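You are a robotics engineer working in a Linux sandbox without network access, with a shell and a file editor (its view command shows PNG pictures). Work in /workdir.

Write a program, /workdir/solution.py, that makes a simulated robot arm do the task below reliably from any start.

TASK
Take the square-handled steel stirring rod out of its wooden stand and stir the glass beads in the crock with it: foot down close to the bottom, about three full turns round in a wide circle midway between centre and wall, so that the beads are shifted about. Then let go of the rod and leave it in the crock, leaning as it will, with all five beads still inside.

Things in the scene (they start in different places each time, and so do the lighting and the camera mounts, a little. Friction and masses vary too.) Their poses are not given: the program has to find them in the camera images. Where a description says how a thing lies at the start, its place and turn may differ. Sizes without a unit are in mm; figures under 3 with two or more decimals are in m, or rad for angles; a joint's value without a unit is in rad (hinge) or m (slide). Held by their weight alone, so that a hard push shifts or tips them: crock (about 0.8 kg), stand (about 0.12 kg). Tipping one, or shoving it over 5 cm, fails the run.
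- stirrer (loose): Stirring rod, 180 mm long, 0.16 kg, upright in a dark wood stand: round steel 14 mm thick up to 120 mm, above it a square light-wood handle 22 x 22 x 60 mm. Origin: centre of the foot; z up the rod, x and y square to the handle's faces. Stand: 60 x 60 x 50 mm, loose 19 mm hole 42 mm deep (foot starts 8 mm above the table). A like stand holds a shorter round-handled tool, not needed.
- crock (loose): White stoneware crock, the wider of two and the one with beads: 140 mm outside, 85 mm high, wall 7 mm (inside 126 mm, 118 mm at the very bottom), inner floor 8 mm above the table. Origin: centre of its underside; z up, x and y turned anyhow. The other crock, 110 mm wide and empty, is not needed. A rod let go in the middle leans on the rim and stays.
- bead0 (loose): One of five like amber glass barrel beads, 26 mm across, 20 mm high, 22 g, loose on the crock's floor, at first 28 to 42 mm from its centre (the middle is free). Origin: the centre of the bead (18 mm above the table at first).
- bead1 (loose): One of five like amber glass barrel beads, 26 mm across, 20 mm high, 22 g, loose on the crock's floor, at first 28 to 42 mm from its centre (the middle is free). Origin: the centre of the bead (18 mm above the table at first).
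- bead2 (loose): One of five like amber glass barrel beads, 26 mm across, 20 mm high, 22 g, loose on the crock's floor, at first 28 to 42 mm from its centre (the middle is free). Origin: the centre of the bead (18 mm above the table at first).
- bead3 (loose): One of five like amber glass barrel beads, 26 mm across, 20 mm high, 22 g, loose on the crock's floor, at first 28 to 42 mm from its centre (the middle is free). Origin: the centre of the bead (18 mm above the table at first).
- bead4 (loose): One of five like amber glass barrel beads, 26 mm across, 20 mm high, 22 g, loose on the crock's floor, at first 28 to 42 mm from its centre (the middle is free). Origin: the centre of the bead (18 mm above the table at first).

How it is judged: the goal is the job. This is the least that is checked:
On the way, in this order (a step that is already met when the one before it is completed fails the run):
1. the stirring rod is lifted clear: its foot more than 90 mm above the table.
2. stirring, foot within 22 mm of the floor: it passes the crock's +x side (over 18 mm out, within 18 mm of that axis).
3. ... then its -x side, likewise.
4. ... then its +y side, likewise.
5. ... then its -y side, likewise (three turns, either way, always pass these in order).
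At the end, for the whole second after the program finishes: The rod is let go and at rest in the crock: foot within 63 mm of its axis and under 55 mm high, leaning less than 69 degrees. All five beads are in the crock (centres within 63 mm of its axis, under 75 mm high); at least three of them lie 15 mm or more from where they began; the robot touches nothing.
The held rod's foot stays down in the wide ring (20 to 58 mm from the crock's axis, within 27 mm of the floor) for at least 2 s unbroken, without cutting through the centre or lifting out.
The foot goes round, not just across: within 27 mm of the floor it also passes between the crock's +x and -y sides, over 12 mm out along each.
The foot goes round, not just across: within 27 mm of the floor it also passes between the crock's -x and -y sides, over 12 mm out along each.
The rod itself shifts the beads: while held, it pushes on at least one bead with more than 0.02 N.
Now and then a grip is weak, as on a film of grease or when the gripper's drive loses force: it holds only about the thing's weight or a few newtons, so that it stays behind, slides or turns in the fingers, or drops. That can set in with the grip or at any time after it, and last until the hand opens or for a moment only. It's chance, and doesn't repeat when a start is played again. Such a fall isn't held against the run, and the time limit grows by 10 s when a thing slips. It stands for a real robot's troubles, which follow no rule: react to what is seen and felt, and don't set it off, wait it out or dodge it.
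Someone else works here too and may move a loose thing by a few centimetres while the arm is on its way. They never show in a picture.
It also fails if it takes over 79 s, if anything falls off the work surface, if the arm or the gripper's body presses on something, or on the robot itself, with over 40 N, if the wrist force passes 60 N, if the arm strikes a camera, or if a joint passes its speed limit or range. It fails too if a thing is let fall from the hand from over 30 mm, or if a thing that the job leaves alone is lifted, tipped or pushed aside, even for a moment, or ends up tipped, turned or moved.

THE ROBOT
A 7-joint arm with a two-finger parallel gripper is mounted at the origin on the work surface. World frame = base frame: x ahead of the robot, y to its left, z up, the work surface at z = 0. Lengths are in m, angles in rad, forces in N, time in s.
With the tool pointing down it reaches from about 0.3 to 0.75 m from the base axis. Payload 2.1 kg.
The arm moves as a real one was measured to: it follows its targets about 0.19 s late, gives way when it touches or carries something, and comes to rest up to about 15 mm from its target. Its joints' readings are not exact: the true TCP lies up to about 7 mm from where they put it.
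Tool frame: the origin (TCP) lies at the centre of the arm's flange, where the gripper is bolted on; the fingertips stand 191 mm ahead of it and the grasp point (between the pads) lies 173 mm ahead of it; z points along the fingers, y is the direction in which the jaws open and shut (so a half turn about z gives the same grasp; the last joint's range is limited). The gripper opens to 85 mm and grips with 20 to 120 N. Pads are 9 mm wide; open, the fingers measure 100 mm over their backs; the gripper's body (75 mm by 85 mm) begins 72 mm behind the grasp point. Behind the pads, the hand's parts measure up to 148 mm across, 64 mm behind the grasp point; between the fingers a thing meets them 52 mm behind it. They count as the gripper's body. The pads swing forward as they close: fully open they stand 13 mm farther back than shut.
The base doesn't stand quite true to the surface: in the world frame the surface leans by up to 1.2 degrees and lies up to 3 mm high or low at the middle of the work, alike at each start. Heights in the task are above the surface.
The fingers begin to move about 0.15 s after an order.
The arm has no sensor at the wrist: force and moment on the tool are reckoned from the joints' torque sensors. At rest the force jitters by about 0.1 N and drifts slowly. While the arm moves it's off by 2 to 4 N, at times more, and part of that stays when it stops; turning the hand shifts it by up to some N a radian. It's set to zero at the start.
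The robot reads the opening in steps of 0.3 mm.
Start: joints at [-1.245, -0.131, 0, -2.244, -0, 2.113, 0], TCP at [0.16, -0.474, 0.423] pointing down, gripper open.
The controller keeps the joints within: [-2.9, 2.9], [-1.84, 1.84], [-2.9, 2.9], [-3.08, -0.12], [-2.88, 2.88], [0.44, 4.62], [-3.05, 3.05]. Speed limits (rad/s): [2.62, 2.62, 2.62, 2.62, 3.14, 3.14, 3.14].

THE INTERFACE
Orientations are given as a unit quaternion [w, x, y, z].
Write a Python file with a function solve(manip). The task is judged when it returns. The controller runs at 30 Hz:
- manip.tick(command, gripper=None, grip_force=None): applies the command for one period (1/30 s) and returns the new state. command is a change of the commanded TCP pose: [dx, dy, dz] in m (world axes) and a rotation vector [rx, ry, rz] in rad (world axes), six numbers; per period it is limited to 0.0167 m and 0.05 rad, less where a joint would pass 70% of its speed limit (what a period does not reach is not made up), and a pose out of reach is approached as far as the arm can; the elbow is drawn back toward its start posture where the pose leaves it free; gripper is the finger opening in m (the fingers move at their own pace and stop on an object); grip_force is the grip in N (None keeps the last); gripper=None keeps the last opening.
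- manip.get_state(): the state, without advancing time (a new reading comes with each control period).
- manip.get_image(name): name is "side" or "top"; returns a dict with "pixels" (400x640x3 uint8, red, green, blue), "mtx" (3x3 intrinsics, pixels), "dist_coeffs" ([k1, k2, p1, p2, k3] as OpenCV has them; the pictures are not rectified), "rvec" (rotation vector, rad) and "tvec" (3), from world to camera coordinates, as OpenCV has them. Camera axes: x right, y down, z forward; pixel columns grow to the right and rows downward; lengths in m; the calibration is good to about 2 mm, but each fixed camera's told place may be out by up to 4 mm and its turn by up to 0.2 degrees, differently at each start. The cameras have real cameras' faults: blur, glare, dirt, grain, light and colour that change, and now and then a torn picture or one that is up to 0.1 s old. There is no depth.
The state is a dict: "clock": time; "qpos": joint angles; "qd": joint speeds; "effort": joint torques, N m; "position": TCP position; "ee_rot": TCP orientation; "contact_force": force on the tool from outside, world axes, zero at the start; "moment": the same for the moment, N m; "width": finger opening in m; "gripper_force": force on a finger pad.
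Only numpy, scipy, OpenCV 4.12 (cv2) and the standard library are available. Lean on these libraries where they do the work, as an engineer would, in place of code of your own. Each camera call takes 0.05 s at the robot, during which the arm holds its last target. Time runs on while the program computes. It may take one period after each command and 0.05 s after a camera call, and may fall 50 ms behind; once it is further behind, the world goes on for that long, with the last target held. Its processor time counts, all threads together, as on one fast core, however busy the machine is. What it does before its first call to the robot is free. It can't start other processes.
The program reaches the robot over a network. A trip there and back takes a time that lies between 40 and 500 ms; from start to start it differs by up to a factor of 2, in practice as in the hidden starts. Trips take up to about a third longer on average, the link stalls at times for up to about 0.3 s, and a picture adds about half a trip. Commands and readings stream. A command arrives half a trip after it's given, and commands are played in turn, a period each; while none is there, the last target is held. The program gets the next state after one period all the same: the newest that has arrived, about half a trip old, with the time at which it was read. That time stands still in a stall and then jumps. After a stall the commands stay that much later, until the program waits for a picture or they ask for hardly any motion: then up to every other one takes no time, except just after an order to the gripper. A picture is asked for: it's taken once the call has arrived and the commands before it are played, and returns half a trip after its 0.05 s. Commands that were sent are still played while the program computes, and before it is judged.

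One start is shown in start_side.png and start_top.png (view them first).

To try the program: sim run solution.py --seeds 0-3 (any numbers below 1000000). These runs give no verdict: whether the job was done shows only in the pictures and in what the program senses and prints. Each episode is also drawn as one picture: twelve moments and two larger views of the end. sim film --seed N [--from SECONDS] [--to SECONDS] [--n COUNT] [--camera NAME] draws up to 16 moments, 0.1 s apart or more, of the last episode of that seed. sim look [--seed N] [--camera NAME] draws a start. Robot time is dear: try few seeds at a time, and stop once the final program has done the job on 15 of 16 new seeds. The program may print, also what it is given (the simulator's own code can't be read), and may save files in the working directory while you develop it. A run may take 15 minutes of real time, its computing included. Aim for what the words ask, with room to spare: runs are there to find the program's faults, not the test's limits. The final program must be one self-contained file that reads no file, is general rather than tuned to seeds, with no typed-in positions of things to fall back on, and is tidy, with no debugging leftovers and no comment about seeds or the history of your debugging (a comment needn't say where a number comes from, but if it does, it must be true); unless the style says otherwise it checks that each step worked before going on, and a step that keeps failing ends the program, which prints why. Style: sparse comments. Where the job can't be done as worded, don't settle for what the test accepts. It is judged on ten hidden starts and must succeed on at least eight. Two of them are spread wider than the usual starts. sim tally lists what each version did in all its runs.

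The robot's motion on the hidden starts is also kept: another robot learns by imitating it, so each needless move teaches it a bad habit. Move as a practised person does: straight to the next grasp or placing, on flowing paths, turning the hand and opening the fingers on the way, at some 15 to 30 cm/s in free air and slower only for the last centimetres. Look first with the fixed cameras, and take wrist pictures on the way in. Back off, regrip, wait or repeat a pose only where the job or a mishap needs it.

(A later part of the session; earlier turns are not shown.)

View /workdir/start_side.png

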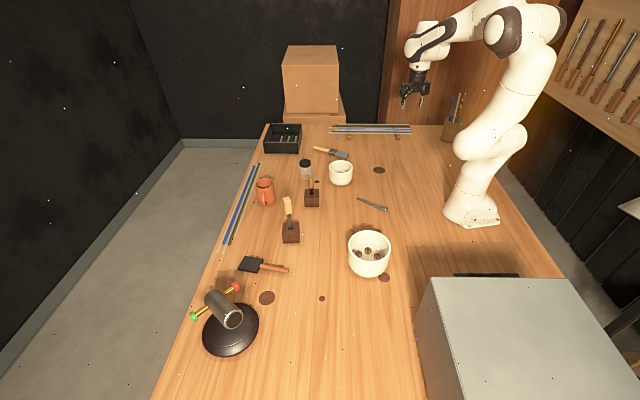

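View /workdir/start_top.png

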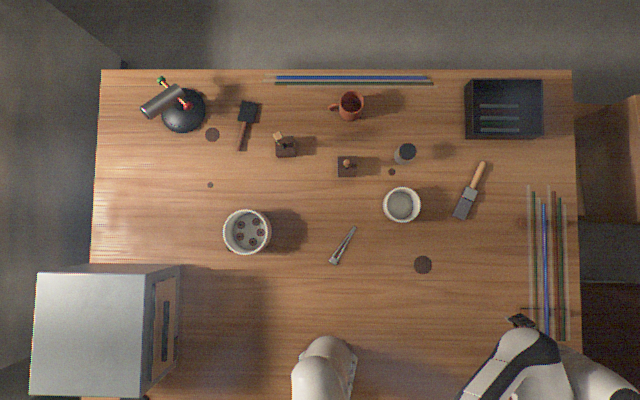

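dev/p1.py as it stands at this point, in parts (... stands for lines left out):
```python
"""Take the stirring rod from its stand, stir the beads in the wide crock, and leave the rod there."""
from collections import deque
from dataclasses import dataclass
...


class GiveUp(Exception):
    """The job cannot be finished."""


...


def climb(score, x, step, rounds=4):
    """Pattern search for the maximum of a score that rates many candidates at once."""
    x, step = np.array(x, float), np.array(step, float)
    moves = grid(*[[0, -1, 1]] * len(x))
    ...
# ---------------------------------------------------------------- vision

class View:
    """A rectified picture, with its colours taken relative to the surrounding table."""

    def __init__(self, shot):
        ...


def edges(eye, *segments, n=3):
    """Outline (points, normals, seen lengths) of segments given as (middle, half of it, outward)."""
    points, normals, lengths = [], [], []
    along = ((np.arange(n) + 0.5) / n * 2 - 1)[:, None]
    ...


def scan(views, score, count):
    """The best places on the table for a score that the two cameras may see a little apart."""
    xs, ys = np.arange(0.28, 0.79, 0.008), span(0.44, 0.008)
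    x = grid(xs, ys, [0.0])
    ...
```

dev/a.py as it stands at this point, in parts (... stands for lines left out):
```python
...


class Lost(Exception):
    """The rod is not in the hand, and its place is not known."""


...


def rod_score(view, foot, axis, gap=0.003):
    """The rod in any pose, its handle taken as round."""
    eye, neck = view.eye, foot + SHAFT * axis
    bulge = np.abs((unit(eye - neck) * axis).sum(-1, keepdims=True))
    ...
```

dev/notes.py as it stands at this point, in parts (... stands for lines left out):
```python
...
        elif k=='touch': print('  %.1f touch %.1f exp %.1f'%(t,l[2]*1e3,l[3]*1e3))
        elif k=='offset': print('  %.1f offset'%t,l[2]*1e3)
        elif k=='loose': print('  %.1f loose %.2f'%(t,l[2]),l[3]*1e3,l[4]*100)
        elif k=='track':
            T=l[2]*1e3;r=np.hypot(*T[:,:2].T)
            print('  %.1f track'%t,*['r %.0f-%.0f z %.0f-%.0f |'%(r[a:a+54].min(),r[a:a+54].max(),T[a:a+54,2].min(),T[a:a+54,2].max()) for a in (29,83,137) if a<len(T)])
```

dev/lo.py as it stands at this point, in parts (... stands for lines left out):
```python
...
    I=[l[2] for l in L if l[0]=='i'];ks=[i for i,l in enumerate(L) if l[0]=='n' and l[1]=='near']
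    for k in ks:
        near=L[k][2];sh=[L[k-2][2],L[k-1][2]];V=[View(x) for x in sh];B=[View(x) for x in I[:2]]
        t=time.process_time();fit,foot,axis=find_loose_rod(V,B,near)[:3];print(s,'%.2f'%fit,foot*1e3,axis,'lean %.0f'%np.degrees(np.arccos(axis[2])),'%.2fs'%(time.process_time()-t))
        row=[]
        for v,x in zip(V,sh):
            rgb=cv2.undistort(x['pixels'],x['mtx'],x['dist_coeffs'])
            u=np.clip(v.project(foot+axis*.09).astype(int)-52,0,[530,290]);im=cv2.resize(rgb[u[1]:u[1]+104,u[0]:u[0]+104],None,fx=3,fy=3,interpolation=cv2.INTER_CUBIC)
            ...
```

```bash
cd /workdir; cat > dev/src.py <<'E'
"""Take the stirring rod from its stand, stir the beads in the wide crock, and leave the rod there."""
from collections import deque
from copy import copy
from itertools import product

import cv2
import numpy as np
from scipy.interpolate import BSpline
from scipy.spatial.transform import Rotation

DT = 1 / 30
UP = np.array([0.0, 0.0, 1.0])
PADS = np.array([0.0, 0.0, 0.173])  # grasp point in the tool frame
OPENING, NARROW_OPENING, GRIP_FORCE = 0.07, 0.052, 100.0
FLOOR, RIM, BORE = 0.008, 0.085, 0.063
SHAFT, ROD_LENGTH, GRIP_AT = 0.12, 0.18, 0.154  # along the rod, from its foot
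CLEAR_HEIGHT = 0.177  # passes over everything on the bench
STIR_RADIUS, STIR_HEIGHT, TURN_TICKS = 0.034, 0.010, 56
ATTEMPTS = 6

DH = [(0, 0.333, 0), (0, 0, -1), (0, 0.316, 1), (0.0825, 0, 1), (-0.0825, 0.384, -1), (0, 0, 1), (0.088, 0.107, 1)]
Q_LOW = np.array([-2.9, -1.84, -2.9, -3.08, -2.88, 0.44, -3.05])
Q_HIGH = np.array([2.9, 1.84, 2.9, -0.12, 2.88, 4.62, 3.05])
HAND_POINTS = np.array([(x * i, y * j, z) for x, y, z in [
    (0, 0.034, 0.18), (0.01, 0.042, 0.15), (0.016, 0.056, 0.13), (0.016, 0.068, 0.108), (0.016, 0.03, 0.11),
    (0.03, 0.03, 0.09), (0.036, 0.022, 0.055), (0.044, 0.022, 0.0), (0.09, 0.01, -0.02)] for i in (1, -1) for j in (1, -1)])


class Missed(Exception):
    """The rod is still in its stand."""


class Lost(Exception):
    """The rod is not in the hand, and its place is not known."""


class Slipped(Exception):
    """The rod is down in the crock and between the fingers, but badly held."""


class BadlyStirred(Exception):
    """The rod is well held, but its foot did not go properly round the crock."""


class GiveUp(Exception):
    """The job cannot be finished."""


# ---------------------------------------------------------------- geometry

def norm(v):
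    return np.sqrt(np.einsum("...i,...i", v, v))


def unit(v):
    return v / (norm(v)[..., None] + 1e-9)


def dot(a, b):
    return np.einsum("...i,...i", a, b)[..., None]


def grid(*axes):
    return np.stack(np.meshgrid(*axes, indexing="ij"), -1).reshape(-1, len(axes))


def span(reach, step):
    n = round(reach / step)
    return np.arange(-n, n + 1) * step


def ease(u):
    return 0.5 - 0.5 * np.cos(np.pi * np.clip(u, 0, 1))


def wrap(angle, period):
    return (angle + period / 2) % period - period / 2


def direction(yaw, lean=np.pi / 2):
    yaw, lean = np.broadcast_arrays(yaw, lean)
    return np.stack([np.sin(lean) * np.cos(yaw), np.sin(lean) * np.sin(yaw), np.cos(lean)], -1)


def directions(leans, spacing):
    rings = [direction(np.linspace(0, 2 * np.pi, 1 + int(2 * np.pi * np.sin(lean) / spacing), endpoint=False), lean)
             for lean in np.radians(leans)]
    return np.vstack(rings).astype(np.float32)


def on_table(x):
    return np.c_[x[:, :2], np.zeros(len(x))]


def hand_rotation(pose):
    """For poses (x, y, z, yaw, lean): jaws level, and the flange along direction(yaw, lean) from the fingers."""
    return Rotation.from_euler("ZYX", np.stack(np.broadcast_arrays(pose[..., 3], pose[..., 4], np.pi), -1))


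def at_height(pose, z):
    return np.r_[pose[:2], z, pose[3:]]


def rounded_path(corners, tip):
    """A curve of poses that rounds off the corners, as a function of distance, and its length."""
    k = min(2, len(corners) - 1)
    curve = BSpline(np.r_[[0] * k, np.linspace(0, 1, len(corners) - k + 1), [1] * k], np.array(corners), k)
    u = np.linspace(0, 1, 200)
    poses = curve(u)
    moving = poses[:, :3], poses[:, :3] - hand_rotation(poses).apply(tip), 0.25 * poses[:, 3:]
    distance = np.r_[0, np.cumsum(np.max([norm(np.diff(part, axis=0)) for part in moving], 0) + 1e-9)]
    return (lambda s: curve(np.interp(s, distance, u))), distance[-1]


def climb(score, x, step, rounds=4):
    """Pattern search for the maximum of a score that rates many candidates at once."""
    x, step = np.array(x, float), np.array(step, float)
    moves = grid(*[[0, -1, 1]] * len(x))
    for _ in range(rounds):
        for _ in range(5):
            scores = score(x + moves * step)
            best = scores.argmax()
            x = x + moves[best] * step
            if best == 0:
                break
        step /= 2
    return x, scores[best]


def peaks(points, scores, count, apart):
    scores = scores.ravel().copy()
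    for _ in range(count):
        best = points[scores.argmax()]
        scores[norm(points - best) < apart] = -np.inf
        yield best


# ---------------------------------------------------------------- outlines in the pictures

class View:
    """A rectified picture, with its colours taken relative to the surrounding table."""

    def __init__(self, shot):
        R = cv2.Rodrigues(np.asarray(shot["rvec"], float))[0]
        t, K = np.ravel(shot["tvec"]), np.asarray(shot["mtx"], float)
        self.eye, self.overhead = -R.T @ t, R[2, 2] < -0.9
        self.P = (K @ np.c_[R, t]).astype(np.float32)
        rgb = shot["pixels"]
        if np.any(shot["dist_coeffs"]):
            rgb = cv2.undistort(rgb, K, np.asarray(shot["dist_coeffs"], float))
        small = cv2.resize(rgb, None, fx=0.25, fy=0.25, interpolation=cv2.INTER_AREA)
        ground = cv2.resize(cv2.medianBlur(small, 21), rgb.shape[1::-1]).astype(np.float32) + 20
        self.colour = cv2.GaussianBlur(rgb.astype(np.float32) + 20, (0, 0), 0.7) / ground
        r, g, b = cv2.split(self.colour)
        self.white = b - 0.4 * r
        self.light = 0.2 * r + 0.45 * g + 0.35 * b
        self.dark = -0.55 * r - 0.45 * g
        self.grey = cv2.log(b / r)
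        self.metal = cv2.merge([0.4 * self.dark, 0.8 * self.grey])
        self.wood = cv2.merge([self.light, -0.5 * self.grey])

    def corrected(self, error):
        """This view for a camera known to place things on the table too far by error."""
        view = copy(self)
        view.P = np.c_[self.P[:, :3], self.P[:, 3] + self.P[:, :2] @ error].astype(np.float32)
        return view

    def sideways(self, point):
        return unit(np.cross(UP, self.eye - np.r_[point[:2], 0]))

    def project(self, points):
        q = points.reshape(-1, 3).astype(np.float32) @ self.P[:, :3].T + self.P[:, 3]
        return (q[:, :2] / q[:, 2:]).reshape(points.shape[:-1] + (2,))

    def sample(self, plane, points):
        return cv2.remap(plane, self.project(points), None, cv2.INTER_LINEAR, borderMode=cv2.BORDER_REPLICATE)

    def contrast(self, plane, outline, gap):
        """For each candidate, how far plane (its better channel) is higher inside the outline than outside."""
        points, normals, lengths = outline
        rise = self.sample(plane, points - gap * normals) - self.sample(plane, points + gap * normals)
        if rise.ndim == 3:
            rise = np.maximum(rise[..., 0], rise[..., 1])
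        return (np.arcsinh(rise / 0.06) * lengths).sum(-1)


def edges(eye, *segments, n=3):
    """Outline (points, normals, seen lengths) of segments given as (middle, half of it, outward)."""
    points, normals, lengths = [], [], []
    along = ((np.arange(n) + 0.5) / n * 2 - 1)[:, None]
    for middle, half, outward in segments:
        across = np.cross(half, unit(eye - middle))
        normal = unit(across) * np.sign(dot(across, outward))
        points.append(middle[:, None] + along * half[..., None, :])
        normals.append(np.repeat(normal[:, None], n, 1))
        lengths.append(np.repeat(norm(across)[:, None] * 2 / n, n, 1))
    return np.hstack(points), np.hstack(normals), np.hstack(lengths)


def box_outline(eye, centre, halves, axes=(0, 1, 2), n=3):
    near = [half * np.sign(dot(eye - centre, half)) for half in halves]
    corners = [(halves[k], side * (near[k - 1] - near[k - 2])) for k in axes for side in (1, -1)]
    return edges(eye, *[(centre + corner, half, corner) for half, corner in corners], n=n)


def square_halves(yaw, width, height):
    return direction(yaw) * width / 2, direction(yaw + np.pi / 2) * width / 2, UP * height / 2


def bar_outline(eye, foot, axis, low, high, radius, n):
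    middle = foot + axis * (low + high) / 2
    side = unit(np.cross(axis, eye - middle)) * radius
    return edges(eye, *[(middle + s, axis * (high - low) / 2, s) for s in (side, -side)], n=n)


def end_outline(eye, centre, outward, radius):
    ray = unit(eye - centre)
    rim = centre + radius * np.abs(dot(ray, outward)) * unit(outward - ray * dot(ray, outward))
    return edges(eye, (rim, unit(np.cross(outward, ray)) * radius, outward))


def crock_score(view, x, gap=0.003, n=48):
    out = direction(np.arange(n) * 2 * np.pi / n)
    rim = on_table(x)[:, None] + 0.070 * out + (RIM - 0.001) * UP
    points = rim - (dot(view.eye - rim, out) > 0) * (RIM - 0.009) * UP
    across = np.cross(np.cross(UP, out), unit(view.eye - points))
    normals = unit(across) * np.sign(dot(across, out))
    return view.contrast(view.white, (points, normals, norm(across) * 0.44 / n), gap)


def stand_score(view, x, gap):
    outline = box_outline(view.eye, on_table(x) + 0.025 * UP, square_halves(x[:, 2], 0.06, 0.05))
    return 0.3 * view.contrast(view.dark, outline, gap)


def upright_score(view, x, gap):
    """An upright rod, x = (x, y, yaw): its handle, with the top face from above or the shaft from the side."""
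    foot = on_table(x) + FLOOR * UP
    a, b, _ = halves = square_halves(x[:, 2], 0.022, ROD_LENGTH - SHAFT)
    score = view.contrast(view.light, box_outline(view.eye, foot + (ROD_LENGTH + SHAFT) / 2 * UP, halves), gap)
    if not view.overhead:
        return score + view.contrast(view.dark, bar_outline(view.eye, foot, UP, 0.07, 0.11, 0.007, 4), gap)
    top = foot + ROD_LENGTH * UP
    face = edges(view.eye, *[(top + out, half, out) for out, half in ((a, b), (-a, b), (b, a), (-b, a))])
    return score + 1.5 * view.contrast(view.light, face, gap)


def rod_score(view, foot, axis, gap=0.003):
    """The rod in any pose, its handle taken as round."""
    eye = view.eye
    steel = [bar_outline(eye, foot, axis, 0.0, 0.11, 0.007, 10), end_outline(eye, foot, -axis, 0.007)]
    wood = [bar_outline(eye, foot, axis, SHAFT, ROD_LENGTH, 0.0125, 5),
            end_outline(eye, foot + SHAFT * axis, -axis, 0.011), end_outline(eye, foot + ROD_LENGTH * axis, axis, 0.011)]
    return (sum(view.contrast(view.metal, outline, gap) for outline in steel)
            + sum(view.contrast(view.wood, outline, gap) for outline in wood))


def hand_score(view, flange, R, width, gap=0.0025):
    """The gripper's body, its nearer finger, and the edge of the white wrist above them."""
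    eye = view.eye
    x, y, z = R.as_matrix().T
    y = y * np.sign(y @ (eye - flange[0]))
    finger = flange + y * width / 2
    parts = [bar_outline(eye, flange, z, 0.01, 0.05, 0.0375, 6),
             box_outline(eye, finger + 0.006 * y + 0.156 * z, (0.007 * x, 0.0075 * y, 0.022 * z), [2], 8),
             box_outline(eye, finger + 0.014 * y + 0.112 * z, (0.014 * x, 0.011 * y, 0.022 * z), [2], 5)]
    side = unit(np.cross(z, eye - flange[0]))
    front = np.cross(side, z)
    arc = [(flange + 0.043 * (c * front + s * side), 0.008 * (c * side - s * front), s * side + 0.7 * c * z)
           for c, s, _ in direction(np.linspace(-1.2, 1.2, 7))]
    return (sum(view.contrast(view.metal, part, gap) for part in parts)
            + 0.5 * view.contrast(view.light, edges(eye, *arc, n=1), gap))


# ---------------------------------------------------------------- finding things

class Sighting:
    """A thing's place on the table, from its fits in the top and side pictures."""

    def __init__(self, fits):
        (top, top_score), (side, self.side_score) = fits
        share = np.array([1.0, 0.35]) * max(self.side_score, 0.01) ** 2
        share /= share + max(top_score, 0.01) ** 2
        self.xy = top[:2] + share * (side[:2] - top[:2])
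        self.yaw = top[2] if len(top) > 2 else 0.0
        self.errors = np.array([top[:2], side[:2]]) - self.xy
        self.score = top_score + self.side_score

    @property
    def side_xy(self):
        return self.xy + self.errors[1]

    def credible(self, least):
        return self.score > least and np.all(np.ptp(self.errors, axis=0) < [0.018, 0.028])


def scan(views, score, count):
    """The best places on the table for a score that the two cameras may see a little apart."""
    xs, ys = np.arange(0.28, 0.79, 0.008), span(0.44, 0.008)
    x = grid(xs, ys, [0.0])
    maps = [cv2.dilate(score(view, x).reshape(len(xs), -1), np.ones((2, 2))) for view in views]
    return peaks(x[:, :2] - 0.004, sum(maps), count, 0.04)


def fit_crock(view, xy):
    return climb(lambda x: crock_score(view, x), xy, [0.004, 0.004])


def fit_upright(view, xy):
    """Place and turn of an upright rod near xy, and its score together with that of a stand under it."""
    x = grid(xy[0] + span(0.006, 0.003), xy[1] + span(0.006, 0.003), np.radians(np.arange(0, 90, 15)))
    start = x[upright_score(view, x, 0.0025).argmax()]
    x, score = climb(lambda x: upright_score(view, x, 0.0025), start, [0.002, 0.002, 0.13], rounds=3)
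    return x, score + stand_score(view, grid(x[:1], x[1:2], np.radians(np.arange(0, 90, 15))), 0.004).max()


def rod_in_stand_score(view, x):
    return upright_score(view, x, 0.005) + stand_score(view, x, 0.008)


def find_crock(views):
    xy = next(scan(views, lambda view, x: crock_score(view, x, 0.006, 20), 1))
    return Sighting([fit_crock(view, xy) for view in views])


def find_rod_in_stand(views):
    found = [Sighting([fit_upright(view, xy) for view in views]) for xy in scan(views, rod_in_stand_score, 3)]
    return max(found, key=lambda rod: rod.score)


def refind_crock(view, crock):
    x = crock.side_xy + grid(span(0.07, 0.007), span(0.07, 0.007))
    return fit_crock(view, x[crock_score(view, x, 0.005, 24).argmax()])


def refind_rod(view, rod):
    x = np.r_[rod.side_xy, rod.yaw] + grid(span(0.07, 0.005), span(0.07, 0.007), [0.0])
    fits = [fit_upright(view, xy) for xy in peaks(x[:, :2], rod_in_stand_score(view, x), 2, 0.025)]
    x, score = max(fits, key=lambda fit: fit[1])
    return x[:2], score


def find_loose_rod(views, before, near):
    """Score, foot and axis of a rod that stands, leans or lies where the earlier pictures show none."""
    changes = [np.minimum(np.abs(cv2.GaussianBlur(view.colour - old.colour, (0, 0), 1.3)).sum(-1), 0.6)
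               for view, old in zip(views, before)]
    feet = grid(near[0] + span(0.24, 0.008), near[1] + span(0.24, 0.008), [FLOOR]).astype(np.float32)
    axes = directions([0, 7, 27, 35, 43, 51, 59, 68, 78, 88], 0.105)
    hint = sum(view.sample(change, feet + h * axes[:, None])
               for view, change in zip(views, changes) for h in (0.02, 0.065, 0.11, 0.14, 0.17))
    a, f = np.unravel_index(np.argpartition(-hint.ravel(), 6000)[:6000], hint.shape)

    def novelty(foot, axis, gap):
        return sum(rod_score(view, foot, axis, gap) - 0.5 * np.maximum(rod_score(old, foot, axis, gap), 0)
                   for view, old in zip(views, before))

    def refine(ends):
        middle, axis = (ends[:3] + ends[3:]) / 2, unit(ends[3:] - ends[:3])
        across = np.linalg.svd(axis[None])[2][1:]

        def pose(x):
            turned = unit(axis + x[:, 3:] @ across)
            return middle + x[:, :3] - turned * ROD_LENGTH / 2, turned

        def score(x):
            foot, turned = pose(x)
            aloft = np.maximum(np.abs(foot[:, 2] - FLOOR) - 0.004, 0)
            return sum(rod_score(view, foot, turned) for view in views) - 10 * aloft

        foot, turned = pose(climb(score, np.zeros(5), [0.004, 0.004, 0.004, 0.05, 0.05], rounds=3)[0][None])
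        return novelty(foot, turned, 0.003)[0], foot[0], turned[0]

    ends = np.c_[feet[f], feet[f] + ROD_LENGTH * axes[a]]
    return max(map(refine, peaks(ends, novelty(feet[f], axes[a], 0.005), 6, 0.025)), key=lambda fit: fit[0])


class Clutter:
    """Space that may be taken: the crock, and whatever is not table in both cameras, now and before."""

    def __init__(self, views, before, crock_xy):
        self.views, self.crock_xy = views, crock_xy
        self.masks = [np.minimum(self.not_table(view), self.not_table(old)) for view, old in zip(views, before)]

    @staticmethod
    def not_table(view):
        light, grey = (cv2.GaussianBlur(plane, (0, 0), 1.0) for plane in (view.light, view.grey))
        return cv2.dilate(((light < 0.68) | (light > 1.25) | (np.abs(grey) > 0.22)).astype(np.float32), np.ones((3, 3)))

    def hits(self, points):
        """How many points in each row are in taken space."""
        seen = np.minimum(*[view.sample(mask, points) for view, mask in zip(self.views, self.masks)])
        at_crock = norm(points[..., :2] - self.crock_xy) < 0.076
        return np.where(at_crock, points[..., 2] < RIM + 0.004, seen * (points[..., 2] < 0.145)).sum(-1)


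def hand_points(pose, tip=PADS):
    return pose[:3] + hand_rotation(pose).apply(HAND_POINTS - tip)


def count_turns(track):
    """Turns in the longest unbroken stretch of the foot's track that is low and in the wide ring."""
    radius = norm(track[:, :2])
    good = (radius > 0.021) & (radius < 0.052) & (track[:, 2] < 0.02)
    angle = np.unwrap(np.arctan2(track[:, 1], track[:, 0]))
    runs = np.split(np.arange(len(track)), np.flatnonzero(np.diff(good)) + 1)
    return max(good[run[0]] * abs(angle[run[-1]] - angle[run[0]]) for run in runs) / (2 * np.pi)


# ---------------------------------------------------------------- arm

def kinematics(q):
    T, frames = np.eye(4), []
    for (a, d, sa), c, s in zip(DH, np.cos(q), np.sin(q)):
        ca = 1 - abs(sa)
        T = T @ [[c, -s, 0, a], [s * ca, c * ca, -sa, -sa * d], [s * sa, c * sa, ca, ca * d], [0, 0, 0, 1]]
        frames.append(T)
    axes, origins = np.array(frames)[:, :3, 2], np.array(frames)[:, :3, 3]
    return T[:3, 3], T[:3, :3], np.vstack([np.cross(axes, T[:3, 3] - origins).T, axes.T])


def rehearse(q, corners, tip):
    """Joint angles after a move, and its cost: joint travel, and much more near the arm's limits."""
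    path, length = rounded_path(corners, tip)
    poses = path(np.r_[np.arange(0.07, length, 0.07), length, length])
    goals = hand_rotation(poses)
    cost = 0.0
    for flange, goal in zip(poses[:, :3] - goals.apply(tip), goals.as_matrix()):
        p, R, J = kinematics(q)
        error = np.r_[flange - p, cv2.Rodrigues(goal @ R.T)[0].ravel()]
        inverse = J.T @ np.linalg.inv(J @ J.T + 1e-4 * np.eye(6))
        change = inverse @ error - 0.3 * (np.eye(7) - inverse @ J)[:, 2] * q[2]
        q = q + change
        room = np.minimum(q - Q_LOW - 0.2, Q_HIGH - q - [0.2, 0.2, 0.2, 0.7, 0.2, 0.2, 0.2]).min()
        cost += norm(change) + 60 * max(0, -room) + 200 * max(0, 0.25 - norm(flange[:2]))
    return q, cost


class Arm:
    """Leads a point fixed in the hand (the tip) through poses (x, y, z, yaw, lean)."""

    def __init__(self, manip):
        self.manip = manip
        self.state = manip.get_state()
        self.sent = self.hand()
        self.tip = PADS
        self.pose = np.r_[self.tip_position(), self.hand()[1].as_euler("ZYX")[0], 0.0]
        self.bias = np.zeros(3)
        self.order = {}
        self.fresh = True
        self.trip = 0.5
        self.wanted = deque([self.sent] * 40, 40)
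        self.forces = deque([0.0], 30)

    @property
    def lag(self):
        """Periods from a command until the state shows it carried out."""
        return round((0.23 + self.trip) / DT)

    def hand(self):
        return np.array(self.state["position"]), Rotation.from_quat(np.roll(self.state["ee_rot"], -1))

    def tip_position(self):
        p, R = self.hand()
        return p + R.apply(self.tip)

    def tip_velocity(self):
        twist = kinematics(self.state["qpos"])[2] @ self.state["qd"]
        return twist[:3] + np.cross(twist[3:], self.hand()[1].apply(self.tip))

    def set_tip(self, tip):
        self.pose = self.pose + np.r_[hand_rotation(self.pose).apply(tip - self.tip), 0, 0]
        self.tip = tip

    def grip(self, opening):
        self.order = {"gripper": opening, "grip_force": GRIP_FORCE}

    def grip_is_weak(self):
        return self.state["gripper_force"] < 0.15 * GRIP_FORCE

    def pushed_up(self):
        return self.forces[-1] - np.percentile(self.forces, 25)

    def step(self, pose=None, gain=2.0, extra=0.0):
        """One period; what the tip falls short of its earlier targets is slowly added to the next ones."""
        if pose is not None:
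            self.pose = np.array(pose, float)
        R = hand_rotation(self.pose)
        flange = self.pose[:3] - R.apply(self.tip)
        self.wanted.append((flange, R))
        target, clock = flange + self.bias + extra, self.state["clock"]
        self.state = self.manip.tick(np.r_[target - self.sent[0], (R * self.sent[1].inv()).as_rotvec()], **self.order)
        self.sent, self.order, self.fresh = (target, R), {}, self.state["clock"] > clock
        if not self.fresh:
            return
        self.forces.append(self.state["contact_force"][2])
        due, after = (p + turn.apply(self.tip) for p, turn in (self.wanted[-self.lag], self.wanted[1 - self.lag]))
        error, velocity = due - self.tip_position(), (after - due) / DT
        across = error - velocity * (velocity @ error) / (velocity @ velocity + 0.02 ** 2)
        calm = 1 / (1 + velocity @ velocity / 0.12 ** 2)
        self.bias = np.clip(self.bias + np.multiply(gain, across) * calm * DT, -0.03, 0.03)

    def step_until(self, done, ticks, gain=2.0):
        for _ in range(ticks):
            if done():
                return True
            self.step(gain=gain)
        return done()

    def hold(self, ticks):
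        for _ in range(ticks):
            self.step(gain=0)

    def glide(self, *corners, speed=0.28, ramp=0.5, watch=None, gain=2.0):
        path, length = rounded_path([self.pose, *corners], self.tip)
        duration = length / speed + ramp
        t = np.arange(DT / 2, duration, DT)
        progress = np.cumsum(ease(t / ramp) * ease((duration - t) / ramp))
        for pose in path(progress / progress[-1] * length):
            self.step(pose, gain)
            if watch:
                watch()

    def brake(self):
        velocity = self.wanted[-1][0] - self.wanted[-2][0]
        for share in np.linspace(0.85, 0, 6):
            self.step(self.pose + np.r_[share * velocity, 0, 0])

    def steady(self):
        """Let the sideways motion die down before a picture."""
        self.step_until(lambda: norm(self.tip_velocity()[:2]) < 0.015, self.lag + 6)

    def look(self, name):
        clock = self.state["clock"]
        shot = self.manip.get_image(name)
        self.state = self.manip.get_state()
        waited = self.state["clock"] - clock
        self.trip = float(np.clip(waited - 0.05, 0.04, self.trip))
        self.wanted.extend([self.wanted[-1]] * int(np.clip(waited / DT, 3, 30)))
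        return View(shot)


# ---------------------------------------------------------------- the job

class Job:
    def __init__(self, manip):
        self.arm = Arm(manip)
        self.first_views = self.crock = self.rod = None
        self.skew = 0.0  # the held rod's lean less the hand's
        self.floor = FLOOR  # the foot's height, as the arm reckons it, on the crock's floor
        self.offset = np.zeros(2)  # from the crock's middle as seen to that as the arm reckons it
        self.last_seen = None

    def say(self, text):
        print(f"{self.arm.state['clock']:5.1f} s  {text}")

    def run(self):
        self.survey()
        remedies = {Missed: self.take_from_stand, Lost: self.retrieve, Slipped: self.regrip, BadlyStirred: self.recentre}
        bring_rod = self.take_from_stand
        for _ in range(ATTEMPTS):
            try:
                bring_rod()
                self.touch_floor()
                self.set_down(self.stir())
                return self.let_go()
            except tuple(remedies) as mishap:
                self.say(mishap)
                bring_rod, reason = remedies[type(mishap)], str(mishap)
        raise GiveUp(f"{ATTEMPTS} attempts failed; in the last, {reason}")

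    # Looking

    def survey(self):
        for _ in range(4):
            self.first_views = [self.arm.look(name) for name in ("top", "side")]
            self.crock, self.rod = find_crock(self.first_views), find_rod_in_stand(self.first_views)
            if self.crock.credible(1.0) and self.rod.credible(0.6):
                return self.say(f"rod at {self.rod.xy.round(3)}, crock at {self.crock.xy.round(3)}")
        raise GiveUp("the rod or the crock cannot be found in the pictures")

    def follow(self, thing, refind):
        """Update a thing's place from the side camera; a large shift has to show in two pictures."""
        seen = thing.side_xy
        for _ in range(4):
            view = self.arm.look("side")
            xy, score = refind(view, thing)
            NOTE('follow', xy - thing.side_xy, score, thing.side_score)
            if score < 0.55 * thing.side_score:
                continue
            if min(norm(xy - thing.side_xy), 2 * norm(xy - seen)) < 0.01:
                thing.xy = thing.xy + xy - thing.side_xy
                return view
            seen = xy
        return None

    def see_hand(self, view):
        """How far to the side of its reckoned place the picture shows the hand."""
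        p, R = self.arm.hand()
        sideways = view.sideways(p)
        x = grid(span(0.014, 0.001), span(0.018, 0.002))
        scores = hand_score(view, p + x @ [sideways, UP], R, self.arm.state["width"]) - 3 * np.abs(x[:, 0])
        NOTE('hand', x[scores.argmax()], scores.max(), self.rod.errors[1] @ sideways[:2])
        return x[scores.argmax(), 0] if scores.max() > 0.12 else None

    def see_rod_in_hand(self, view):
        """Take in a clear turn or slide of the held rod; returns the turn, and how far aside its foot is seen."""
        arm = self.arm
        p, R = arm.hand()
        sideways = view.sideways(arm.tip_position())
        axis = direction(0.0, np.pi - self.skew)
        reach = (PADS - arm.tip) @ axis
        pivot = arm.tip + reach * axis

        def in_hand(x):
            axes = direction(0.0, np.pi - self.skew - x[:, 0])
            return pivot - (reach + x[:, 1:2]) * axes, axes

        def score(x, gap=0.003):
            feet, axes = in_hand(x)
            doubt = np.abs(x) @ [0.2, 1.0, 3.0]
            return rod_score(view, p + R.apply(feet) + x[:, 2:] * sideways, R.apply(axes), gap) - doubt

        x = grid(span(0.5, 0.05), np.arange(-0.024, 0.045, 0.008), span(0.008, 0.004))
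        x, fit = climb(score, x[score(x, 0.004).argmax()], [0.025, 0.004, 0.002], rounds=3)
        NOTE('inhand', x, fit)
        if fit < 0.12:
            return 0.0, None
        (turn, slide, shift), foot = x, in_hand(x[None])[0][0]
        if abs(turn) > 0.07 or not -0.016 < slide < 0.01:
            self.skew += turn
            arm.set_tip(foot)
        return turn, shift + R.apply(foot - arm.tip) @ sideways

    def aim_at_crock(self):
        self.arm.steady()
        view = self.follow(self.crock, refind_crock)
        if not view:
            raise GiveUp("the crock is no longer seen")
        self.check_held()
        _, aside = self.see_rod_in_hand(view)
        if aside is not None:
            sideways = view.sideways(self.crock.xy)[:2]
            self.offset = sideways * np.clip(self.crock.errors[1] @ sideways - aside, -0.014, 0.014)
        NOTE('offset', self.offset)

    def middle(self):
        return self.crock.xy + self.offset

    # Taking the rod

    def take_from_stand(self):
        arm = self.arm
        arm.set_tip(PADS)
        arm.grip(OPENING)
        hover = np.r_[self.rod.xy, FLOOR + ROD_LENGTH + 0.055, wrap(self.rod.yaw, np.pi / 2), 0.0]
        rise = min(0.05, 0.3 * norm(hover[:2] - arm.pose[:2]))
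        arm.glide(at_height(hover, hover[2] + rise), at_height(hover, hover[2] + 0.6 * rise), hover)
        arm.step_until(lambda: abs(arm.state["width"] - OPENING) < 0.003, 30)
        arm.steady()
        view = self.follow(self.rod, refind_rod)
        self.last_seen = self.rod.xy
        if not view:
            raise Lost("the rod is not seen in its stand")
        foot, aside = np.r_[self.rod.xy, FLOOR], self.see_hand(view)
        if aside is not None:
            sideways = view.sideways(foot)
            foot += sideways * (self.rod.errors[1] @ sideways[:2] - aside)
        grasp = np.r_[foot + GRIP_AT * UP, hover[3:]]
        self.grasp([at_height(grasp, hover[2] - 0.02), grasp], foot, UP, Missed, speed=0.2)
        try:
            self.carry(self.way_to_crock(arm.pose, self.skew, hover[3]))
        except Lost:
            if norm(self.last_seen - foot[:2]) > 0.03:
                raise
            raise Missed("the rod stayed behind") from None

    def grasp(self, corners, foot, axis, mishap, speed=0.28):
        """Go in along the corners and close on the rod, whose foot then becomes the tip."""
        arm = self.arm
        goal = corners[-1]

        def check_free():
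            if arm.pushed_up() > 14:
                arm.glide(at_height(arm.pose, arm.tip_position()[2] + 0.06), ramp=0.3, gain=0)
                raise mishap("the hand met something on its way to the rod")

        arm.glide(*corners, speed=speed, ramp=0.45, watch=check_free)
        arm.step_until(lambda: norm(arm.tip_position()[:2] - goal[:2]) < 0.004, arm.lag + 12)
        arm.grip(0.0)
        widths = deque([1.0], 3)
        for _ in range(60):
            arm.step()
            if arm.fresh:
                widths.append(arm.state["width"])
            if widths[-1] < 0.008 or (widths[-1] < 0.036 and np.ptp(widths) < 0.0005):
                break
        if not 0.0105 < arm.state["width"] < 0.034:
            raise mishap(f"the fingers closed to {arm.state['width'] * 1000:.0f} mm, not on the rod")
        if arm.grip_is_weak():
            raise mishap("the grip has no force")
        p, R = arm.hand()
        NOTE('grasp', R.inv().apply(goal[:3] - p) - PADS, arm.state['width'])
        across, _, along = R.inv().apply(axis)
        self.skew = np.arctan2(across, -along)
        arm.set_tip(R.inv().apply(foot - p) * [1, 0, 1])

    def check_held(self):
        if self.arm.state["width"] < 0.009:
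            self.last_seen = self.arm.tip_position()[:2]
            self.arm.brake()
            raise Lost("the rod has left the fingers")

    def way_to_crock(self, start, skew, yaw):
        """Corners for the foot: straight up, over to the crock, and down to above it with the rod upright."""
        end = np.r_[self.crock.xy, RIM + 0.03, yaw, -skew]
        half_righted = np.r_[start[:2], CLEAR_HEIGHT, start[3], (start[4] - skew) / 2]
        return [at_height(start, start[2] + 0.052), half_righted, at_height(end, CLEAR_HEIGHT), at_height(end, 0.14), end]

    def way_to_middle(self, start, skew, yaw):
        """Corners for a foot that is in the crock already."""
        end = np.r_[self.middle(), self.floor + STIR_HEIGHT, yaw, -skew]
        return [at_height(start, end[2]), np.r_[end[:3], start[3], end[4]], end]

    def carry(self, corners, speed=0.28):
        self.arm.glide(*corners, speed=speed, watch=self.check_held)
        self.aim_at_crock()

    # Stirring

    def lower(self, xy, slack):
        """Bring the foot down at xy until it bears on something; returns the height of that."""
        arm = self.arm
        end = np.r_[xy, arm.pose[2:4], -self.skew]
        if norm(end[:2] - arm.pose[:2]) + 0.3 * abs(end[4] - arm.pose[4]) > 0.016:
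            arm.glide(end, speed=0.15, ramp=0.3, watch=self.check_held)
        start, z = arm.pose, arm.pose[2]
        for i in range(1, 200):
            z -= DT * min(0.2 * ease(i / 9), 0.035 + 5 * max(z - self.floor - 0.014, 0))
            arm.step(at_height(start + ease(i / 10) * (end - start), z), gain=(2, 2, 0))
            self.check_held()
            height = arm.tip_position()[2]
            if arm.pushed_up() > 5 and (arm.pushed_up() > 14 or abs(arm.tip_velocity()[2]) < 0.01):
                NOTE('touch', height, self.floor)
                return height
            if height < self.floor - slack or z < self.floor - 0.06:
                break
        arm.hold(arm.lag)
        raise Slipped("the rod gives way in the fingers")

    def ease_off(self, height):
        self.arm.glide(at_height(self.arm.pose, height), ramp=0.15, gain=0)

    def touch_floor(self):
        arm = self.arm
        for aside in [(0, 0), (0, 0.016), (-0.014, -0.008), (0.014, -0.008), (0, -0.028)]:
            height = self.lower(self.middle() + aside, 0.012)
            if height > FLOOR + 0.012:
                self.ease_off(height)
                self.see_rod_in_hand(arm.look("side"))
                height = arm.tip_position()[2]
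            if height <= FLOOR + 0.012:
                self.floor = height
                return
            self.say("the foot has come down on a bead")
            arm.glide(at_height(arm.pose, height + 0.008), ramp=0.25, gain=0)
        raise GiveUp("no free place for the foot is found on the crock's floor")

    def stir(self):
        """Spiral out, circle and spiral in, each turn correcting the one before; returns the foot's track."""
        arm = self.arm
        start, bias = arm.pose, arm.bias.copy()
        centre = np.r_[self.middle(), self.floor + STIR_HEIGHT, start[3:]]
        ramp, total = int(0.36 * TURN_TICKS), int(3.6 * TURN_TICKS)
        outward = direction(-2 * np.pi * np.arange(TURN_TICKS) / TURN_TICKS)
        learned, spread = np.zeros((TURN_TICKS, 3)), np.hanning(9) / np.hanning(9).sum()
        track, weak, i = [], 0, 0
        while i < total:
            i += 1
            size = ease(i / ramp) * ease((total - i) / ramp)
            pose = start + ease(i / 10) * (centre - start)
            pose[:3] += size * STIR_RADIUS * outward[i % TURN_TICKS]
            # The bias made up for the joints' sticking, which averages out round a circle.
            arm.bias[:2] = bias[:2] - ease(i / ramp) * np.clip(bias[:2], -0.012, 0.012)
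            arm.step(pose, gain=0, extra=size * learned[i % TURN_TICKS])
            self.check_held()
            weak = weak + 1 if arm.grip_is_weak() else 0
            if weak == 10:
                total = min(total, i + ramp)
            foot = arm.tip_position() - centre[:3]
            track.append(foot + STIR_HEIGHT * UP)
            if arm.fresh and ramp + arm.lag <= i <= total - ramp:
                phase = (outward @ foot).argmax()
                error = np.clip(STIR_RADIUS * unit(foot * [1, 1, 0]) - foot, -0.008, 0.008)
                learned[(phase + np.arange(-4, 5)) % TURN_TICKS] += 0.7 * np.outer(spread, error)
                np.clip(learned, -0.008, 0.008, out=learned)
        NOTE('track', np.array(track))
        return np.array(track)

    def set_down(self, track):
        """Stand the rod in the middle, and check that rod and crock were where the stirring took them to be."""
        arm, stirred_at = self.arm, self.crock.xy
        self.ease_off(self.lower(self.middle(), 0.005))
        view = self.follow(self.crock, refind_crock) or arm.look("side")
        turn, _ = self.see_rod_in_hand(view)
        shift, turns = norm(self.crock.xy - stirred_at), count_turns(track)
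        if arm.grip_is_weak():
            raise Slipped("the grip has lost its force")
        if abs(turn) > 0.085:
            raise Slipped(f"the rod has turned {np.degrees(abs(turn)):.0f} degrees in the fingers")
        if shift > 0.016:
            raise BadlyStirred(f"the crock has moved {shift * 1000:.0f} mm")
        if turns < 2.7:
            raise BadlyStirred(f"the foot went round only {turns:.1f} times unbroken")
        self.say(f"stirred {turns:.1f} turns; the crock moved {shift * 1000:.0f} mm")

    def open_hand(self, opening=OPENING):
        arm = self.arm
        arm.grip(opening)
        if not arm.step_until(lambda: arm.state["width"] > 0.036, 60, gain=0):
            raise GiveUp("the fingers do not open")
        arm.set_tip(PADS)

    def let_go(self):
        arm = self.arm
        self.open_hand()
        arm.glide(arm.pose + np.r_[0.035 * direction(*arm.pose[3:]) + 0.06 * UP, 0, 0], speed=0.2, ramp=0.4)
        feet = grid(self.crock.side_xy[0] + span(0.048, 0.006), self.crock.side_xy[1] + span(0.048, 0.016), [FLOOR])
        axes = directions([0, 28, 37, 46, 55], 0.2)
        feet, axes = np.repeat(feet, len(axes), 0), np.tile(axes, (len(feet), 1))
        for attempt in range(3):
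            scores = rod_score(arm.look("side"), feet, axes, 0.005)
            upright = scores[axes[:, 2] > 0.99].max() > 0.9 * scores.max()
            NOTE('end', scores.max(), scores[axes[:, 2] > 0.99].max())
            if scores.max() > 0.15 and (upright or attempt):
                return self.say(f"the rod is left {'standing' if upright else 'leaning'} in the crock")
            arm.hold(45)  # a rod that tips over needs time to come to rest on the rim
        raise GiveUp("the rod is let go, but it is not seen in the crock")

    # Recovery

    def recentre(self):
        self.arm.glide(*self.way_to_middle(self.arm.pose, self.skew, self.arm.pose[3]), speed=0.15, watch=self.check_held)

    def regrip(self):
        """Stand the rod upright on its foot, open the fingers and take it again."""
        arm = self.arm
        self.see_rod_in_hand(arm.look("side"))
        self.check_held()
        if abs(arm.pose[4] + self.skew) > 0.04:
            arm.glide(np.r_[arm.pose[:4], -self.skew], speed=0.15, gain=(2, 2, 0))
            arm.steady()
        foot = np.r_[arm.tip_position()[:2], self.floor]
        self.last_seen = foot[:2]
        self.open_hand(NARROW_OPENING)
        self.grasp([np.r_[foot + GRIP_AT * UP, arm.pose[3:]]], foot, UP, Lost)
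        self.carry(self.way_to_middle(arm.pose, self.skew, arm.pose[3]), speed=0.15)

    def search(self):
        """Draw the arm out of the top camera's way and find the rod; returns its foot and axis, and the clutter."""
        arm = self.arm
        self.open_hand(NARROW_OPENING)
        high = at_height(arm.pose, max(arm.pose[2], 0.28))
        yaw = arm.pose[3] + np.clip(arm.state["qpos"][6], -1.5, 1.5) * (abs(arm.state["qpos"][6]) > 1.5)
        arm.glide(high, np.r_[0.28, np.clip(high[1], -0.15, 0.15), 0.3, yaw, 0.0])
        errors = (self.rod.errors + self.crock.errors) / 2
        before = [view.corrected(error) for view, error in zip(self.first_views, errors)]
        for _ in range(3):
            views = [arm.look(name) for name in ("top", "side")]
            NOTE('near', self.last_seen, errors)
            crock = Sighting([fit_crock(view, refind_crock(views[1], self.crock)[0]) for view in views])
            if crock.credible(1.0):
                self.crock = crock
            aligned = [view.corrected(error) for view, error in zip(views, errors)]
            score, foot, axis = find_loose_rod(aligned, before, self.last_seen)
            NOTE('loose', score, foot, axis)
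            if score > 0.35:
                self.last_seen = foot[:2]
                return foot, axis, views, Clutter(aligned, before, self.crock.xy)
            rod = find_rod_in_stand(views)
            if rod.credible(0.75 * self.rod.score):
                return np.r_[rod.xy, FLOOR], UP, views, None
        raise GiveUp("the dropped rod cannot be found")

    def retrieve(self):
        arm = self.arm
        foot, axis, views, clutter = self.search()
        heading, lean = np.arctan2(axis[1], axis[0]), np.arccos(axis[2])
        in_crock = norm(foot[:2] - self.crock.xy) < BORE
        self.say(f"rod found with its foot at {foot[:2].round(3)}, leaning {np.degrees(lean):.0f} degrees")
        self.floor = FLOOR
        if lean < 0.25 and not in_crock:
            self.rod = Sighting([fit_upright(view, (foot + 0.14 * axis)[:2]) for view in views])
            return self.take_from_stand()
        if in_crock:
            foot = foot + np.r_[self.offset, 0]
        if lean < 0.25:
            heading, lean, axis = wrap(self.rod.yaw, np.pi / 2), 0.0, UP
        leans = [0.75, 0.55, 0.3] if lean > 1.2 else np.maximum(lean - np.array([0.5, 0.8]), 0) * (lean > 0.5)
        places = [0.15, 0.138, 0.164] if lean > 1.2 else [0.158]
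        grasps = self.free_grasps(foot, axis, heading, leans, places, clutter)
        if not grasps and lean > 1.2:
            return self.drag_clear(foot, axis, heading, clutter)
        grasps = grasps or self.free_grasps(foot, axis, heading, leans, places, None)
        way = self.way_to_middle if in_crock else self.way_to_crock
        approach, yaw = self.plan_pick(grasps, foot, axis, way, clutter)
        self.grasp(approach, foot, axis, Lost)
        self.carry(way(arm.pose, self.skew, yaw), speed=0.2 if in_crock else 0.28)

    @staticmethod
    def free_grasps(foot, axis, heading, leans, places, clutter):
        """For each lean of the hand, the first grasp along the rod at which the hand has room."""
        grasps = []
        for lean in dict.fromkeys(leans):
            poses = [np.r_[foot + along * axis, heading, lean] for along in places]
            poses = [at_height(pose, max(pose[2], 0.018)) for pose in poses]
            grasps += [pose for pose in poses if not clutter or clutter.hits(hand_points(pose)[None])[0] < 0.5][:1]
        return grasps

    def approaches(self, grasps):
        """(cost, joint angles, corners) of the ways to these grasps with either side of the hand up, best first."""
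        arm, ways = self.arm, []
        for grasp, halves in product(grasps, range(-2, 3)):
            goal = np.r_[grasp[:3], grasp[3] + halves * np.pi, grasp[4] * (-1) ** halves]
            if abs(goal[3] - arm.pose[3]) < 4.0:
                corners = [at_height(goal, 0.28), at_height(goal, min(goal[2] + 0.12, 0.24)), goal]
                q, cost = rehearse(arm.state["qpos"], [arm.pose, *corners], PADS)
                ways.append((cost, q, corners))
        return sorted(ways, key=lambda way: way[0])

    def plan_pick(self, grasps, foot, axis, way, clutter):
        """The approach, and the hand's yaw for stirring, that suit the arm and leave the side camera its view."""
        plans = []
        for cost, q, corners in self.approaches(grasps)[:4]:
            goal = corners[-1]
            R = hand_rotation(goal).inv()
            tip, (across, _, along) = PADS + R.apply(foot - goal[:3]), R.apply(axis)
            start, skew = np.r_[foot, goal[3:]], np.arctan2(across, -along)
            for yaw in goal[3] + span(np.pi, np.pi / 4):
                path = way(start, skew, yaw)
                stirring = at_height(path[-1], FLOOR)
                _, effort = rehearse(q, [start, *path, stirring], tip)
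                towards_camera = unit(self.first_views[1].eye - stirring[:3]) @ direction(yaw, -skew)
                penalty = 25 * max(towards_camera - 0.75, 0) + 1.5 * abs(skew) + 1.5 * np.sin(yaw) ** 2
                penalty += 3 * clutter.hits(hand_points(stirring, tip)[None])[0]
                plans.append((cost + effort + penalty, corners, yaw))
        cost, corners, yaw = min(plans, key=lambda plan: plan[0])
        NOTE('plan', cost, corners[-1], yaw)
        if cost > 60:
            raise GiveUp("the dropped rod is out of the arm's reach")
        return corners, yaw

    def drag_clear(self, foot, axis, heading, clutter):
        """Move a lying rod by its shaft to the nearest place where the hand has room at the handle."""
        arm = self.arm
        grasps = self.free_grasps(foot, axis, heading, [0.0, -0.4, 0.4], [0.068, 0.05, 0.09, 0.03, 0.015], clutter)
        if not grasps:
            raise GiveUp("there is no room for the hand at the dropped rod")
        _, _, approach = self.approaches(grasps)[0]
        rod = foot + np.outer(np.linspace(-0.01, ROD_LENGTH + 0.01, 15), axis)
        at_handle = np.r_[foot[:2] + 0.15 * axis[:2], 0.018, heading, 0.55]
        needed = np.vstack([rod, hand_points(approach[-1]), hand_points(at_handle)])
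        shifts = on_table(grid(span(0.16, 0.01), span(0.16, 0.01)))
        hits = clutter.hits(needed + shifts[:, None]).astype(np.float32)
        hits = cv2.dilate(hits.reshape(33, 33), np.ones((3, 3))).ravel()
        astray = np.maximum(np.abs(norm(at_handle[:2] + shifts[:, :2]) - 0.5) - 0.12, 0)
        shift = shifts[np.argmin(hits + 5 * norm(shifts) + 30 * astray)]
        self.grasp(approach, foot, axis, Lost)
        start, end = arm.pose, arm.pose + np.r_[shift + 0.003 * UP, 0, 0]
        arm.glide(at_height(start, 0.08), at_height(start, 0.13), at_height(end, 0.13), at_height(end, 0.08), end,
                  watch=self.check_held)
        arm.hold(arm.lag)
        self.last_seen = end[:2]
        raise Lost("the rod is laid down where there is room at its handle")


def solve(manip):
    try:
        Job(manip).run()
    except GiveUp as reason:
        print(f"Gave up: {reason}")
E
python3 - <<'E'
s=open('dev/notes.py').read()
s=s.replace("        elif k=='track':","""        elif k=='hand': print('  %.1f hand'%t,l[2]*1e3,'%.2f'%l[3],'corr %.1f'%((l[4]-l[2][0])*1e3))
        elif k=='end': print('  %.1f end %.2f %.2f'%(t,l[2],l[3]))
        elif k=='plan': print('  %.1f plan %.1f'%(t,l[2]),l[3]*[1e3,1e3,1e3,57.3,57.3],'%.0f'%(l[4]*57.3))
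        elif k=='track':""")
open('dev/notes.py','w').write(s)
s=open('dev/lo.py').read()
s=s.replace("t=time.process_time();fit","E=L[k][3] if len(L[k])>3 else (lambda:(find_crock(B).errors+find_rod_in_stand(B).errors)/2)();V=[v.corrected(e) for v,e in zip(V,E)];B=[v.corrected(e) for v,e in zip(B,E)];CL=Clutter(V,B,find_crock(B).xy)\n        t=time.process_time();fit")
s=s.replace("        row=[]","        print('   free',[g[4] for g in Job.free_grasps(foot,axis,np.arctan2(axis[1],axis[0]),[.75,.55,.3],[.15,.138,.164],CL)],[(g[4],round(float((g[:3]-foot)@axis),3)) for g in Job.free_grasps(foot,axis,np.arctan2(axis[1],axis[0]),[0,-.4,.4],[0.068, 0.05, 0.09, 0.03, 0.015],CL)])\n        row=[]")
s=s.replace("for v,x in zip(V,sh):","for v,x,mk in zip(V,sh,CL.masks):").replace("            u=np.clip","            rgb[(cv2.dilate(mk,np.ones((3,3)))>mk)]=(0,0,255)\n            u=np.clip")
open('dev/lo.py','w').write(s)
E
OMP_NUM_THREADS=1 python3 dev/lo.py dev/src.py 5 6 7 8 10 11 12
```

View /tmp/m.png

```text
5 1.09 [577.22 106.23   4.15] [ 0.32 -0.94  0.12] lean 83 1.24s
   free [] [(np.float64(0.0), 0.069), (np.float64(-0.4), 0.069), (np.float64(0.4), 0.069)]
6 1.09 [517.79 107.     5.65] [-0.05  1.   -0.02] lean 91 1.15s
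   free [] [(np.float64(0.0), 0.068), (np.float64(-0.4), 0.05), (np.float64(0.4), 0.05)]
7 1.39 [ 602.51 -127.25    7.56] [-1.   -0.08  0.02] lean 89 1.12s
   free [np.float64(0.75), np.float64(0.55), np.float64(0.3)] [(np.float64(0.0), 0.068), (np.float64(-0.4), 0.068), (np.float64(0.4), 0.068)]
8 1.58 [591.69 153.26   5.88] [-0.67  0.74  0.05] lean 87 1.11s
   free [] [(np.float64(0.0), 0.05), (np.float64(-0.4), 0.068), (np.float64(0.4), 0.031)]
10 1.19 [582.82  27.71   6.4 ] [-0.68  0.74  0.05] lean 87 1.25s
   free [] [(np.float64(0.0), 0.05), (np.float64(-0.4), 0.068), (np.float64(0.4), 0.03)]
11 1.26 [484.45 135.19   5.01] [0.43 0.9  0.04] lean 88 1.55s
   free [np.float64(0.75), np.float64(0.55), np.float64(0.3)] [(np.float64(0.0), 0.068), (np.float64(-0.4), 0.068), (np.float64(0.4), 0.068)]
12 1.46 [460.58 -49.23   4.63] [-0.95 -0.3   0.07] lean 86 1.17s
   free [np.float64(0.75), np.float64(0.55), np.float64(0.3)] [(np.float64(0.0), 0.069), (np.float64(-0.4), 0.069), (np.float64(0.4), 0.069)]
```

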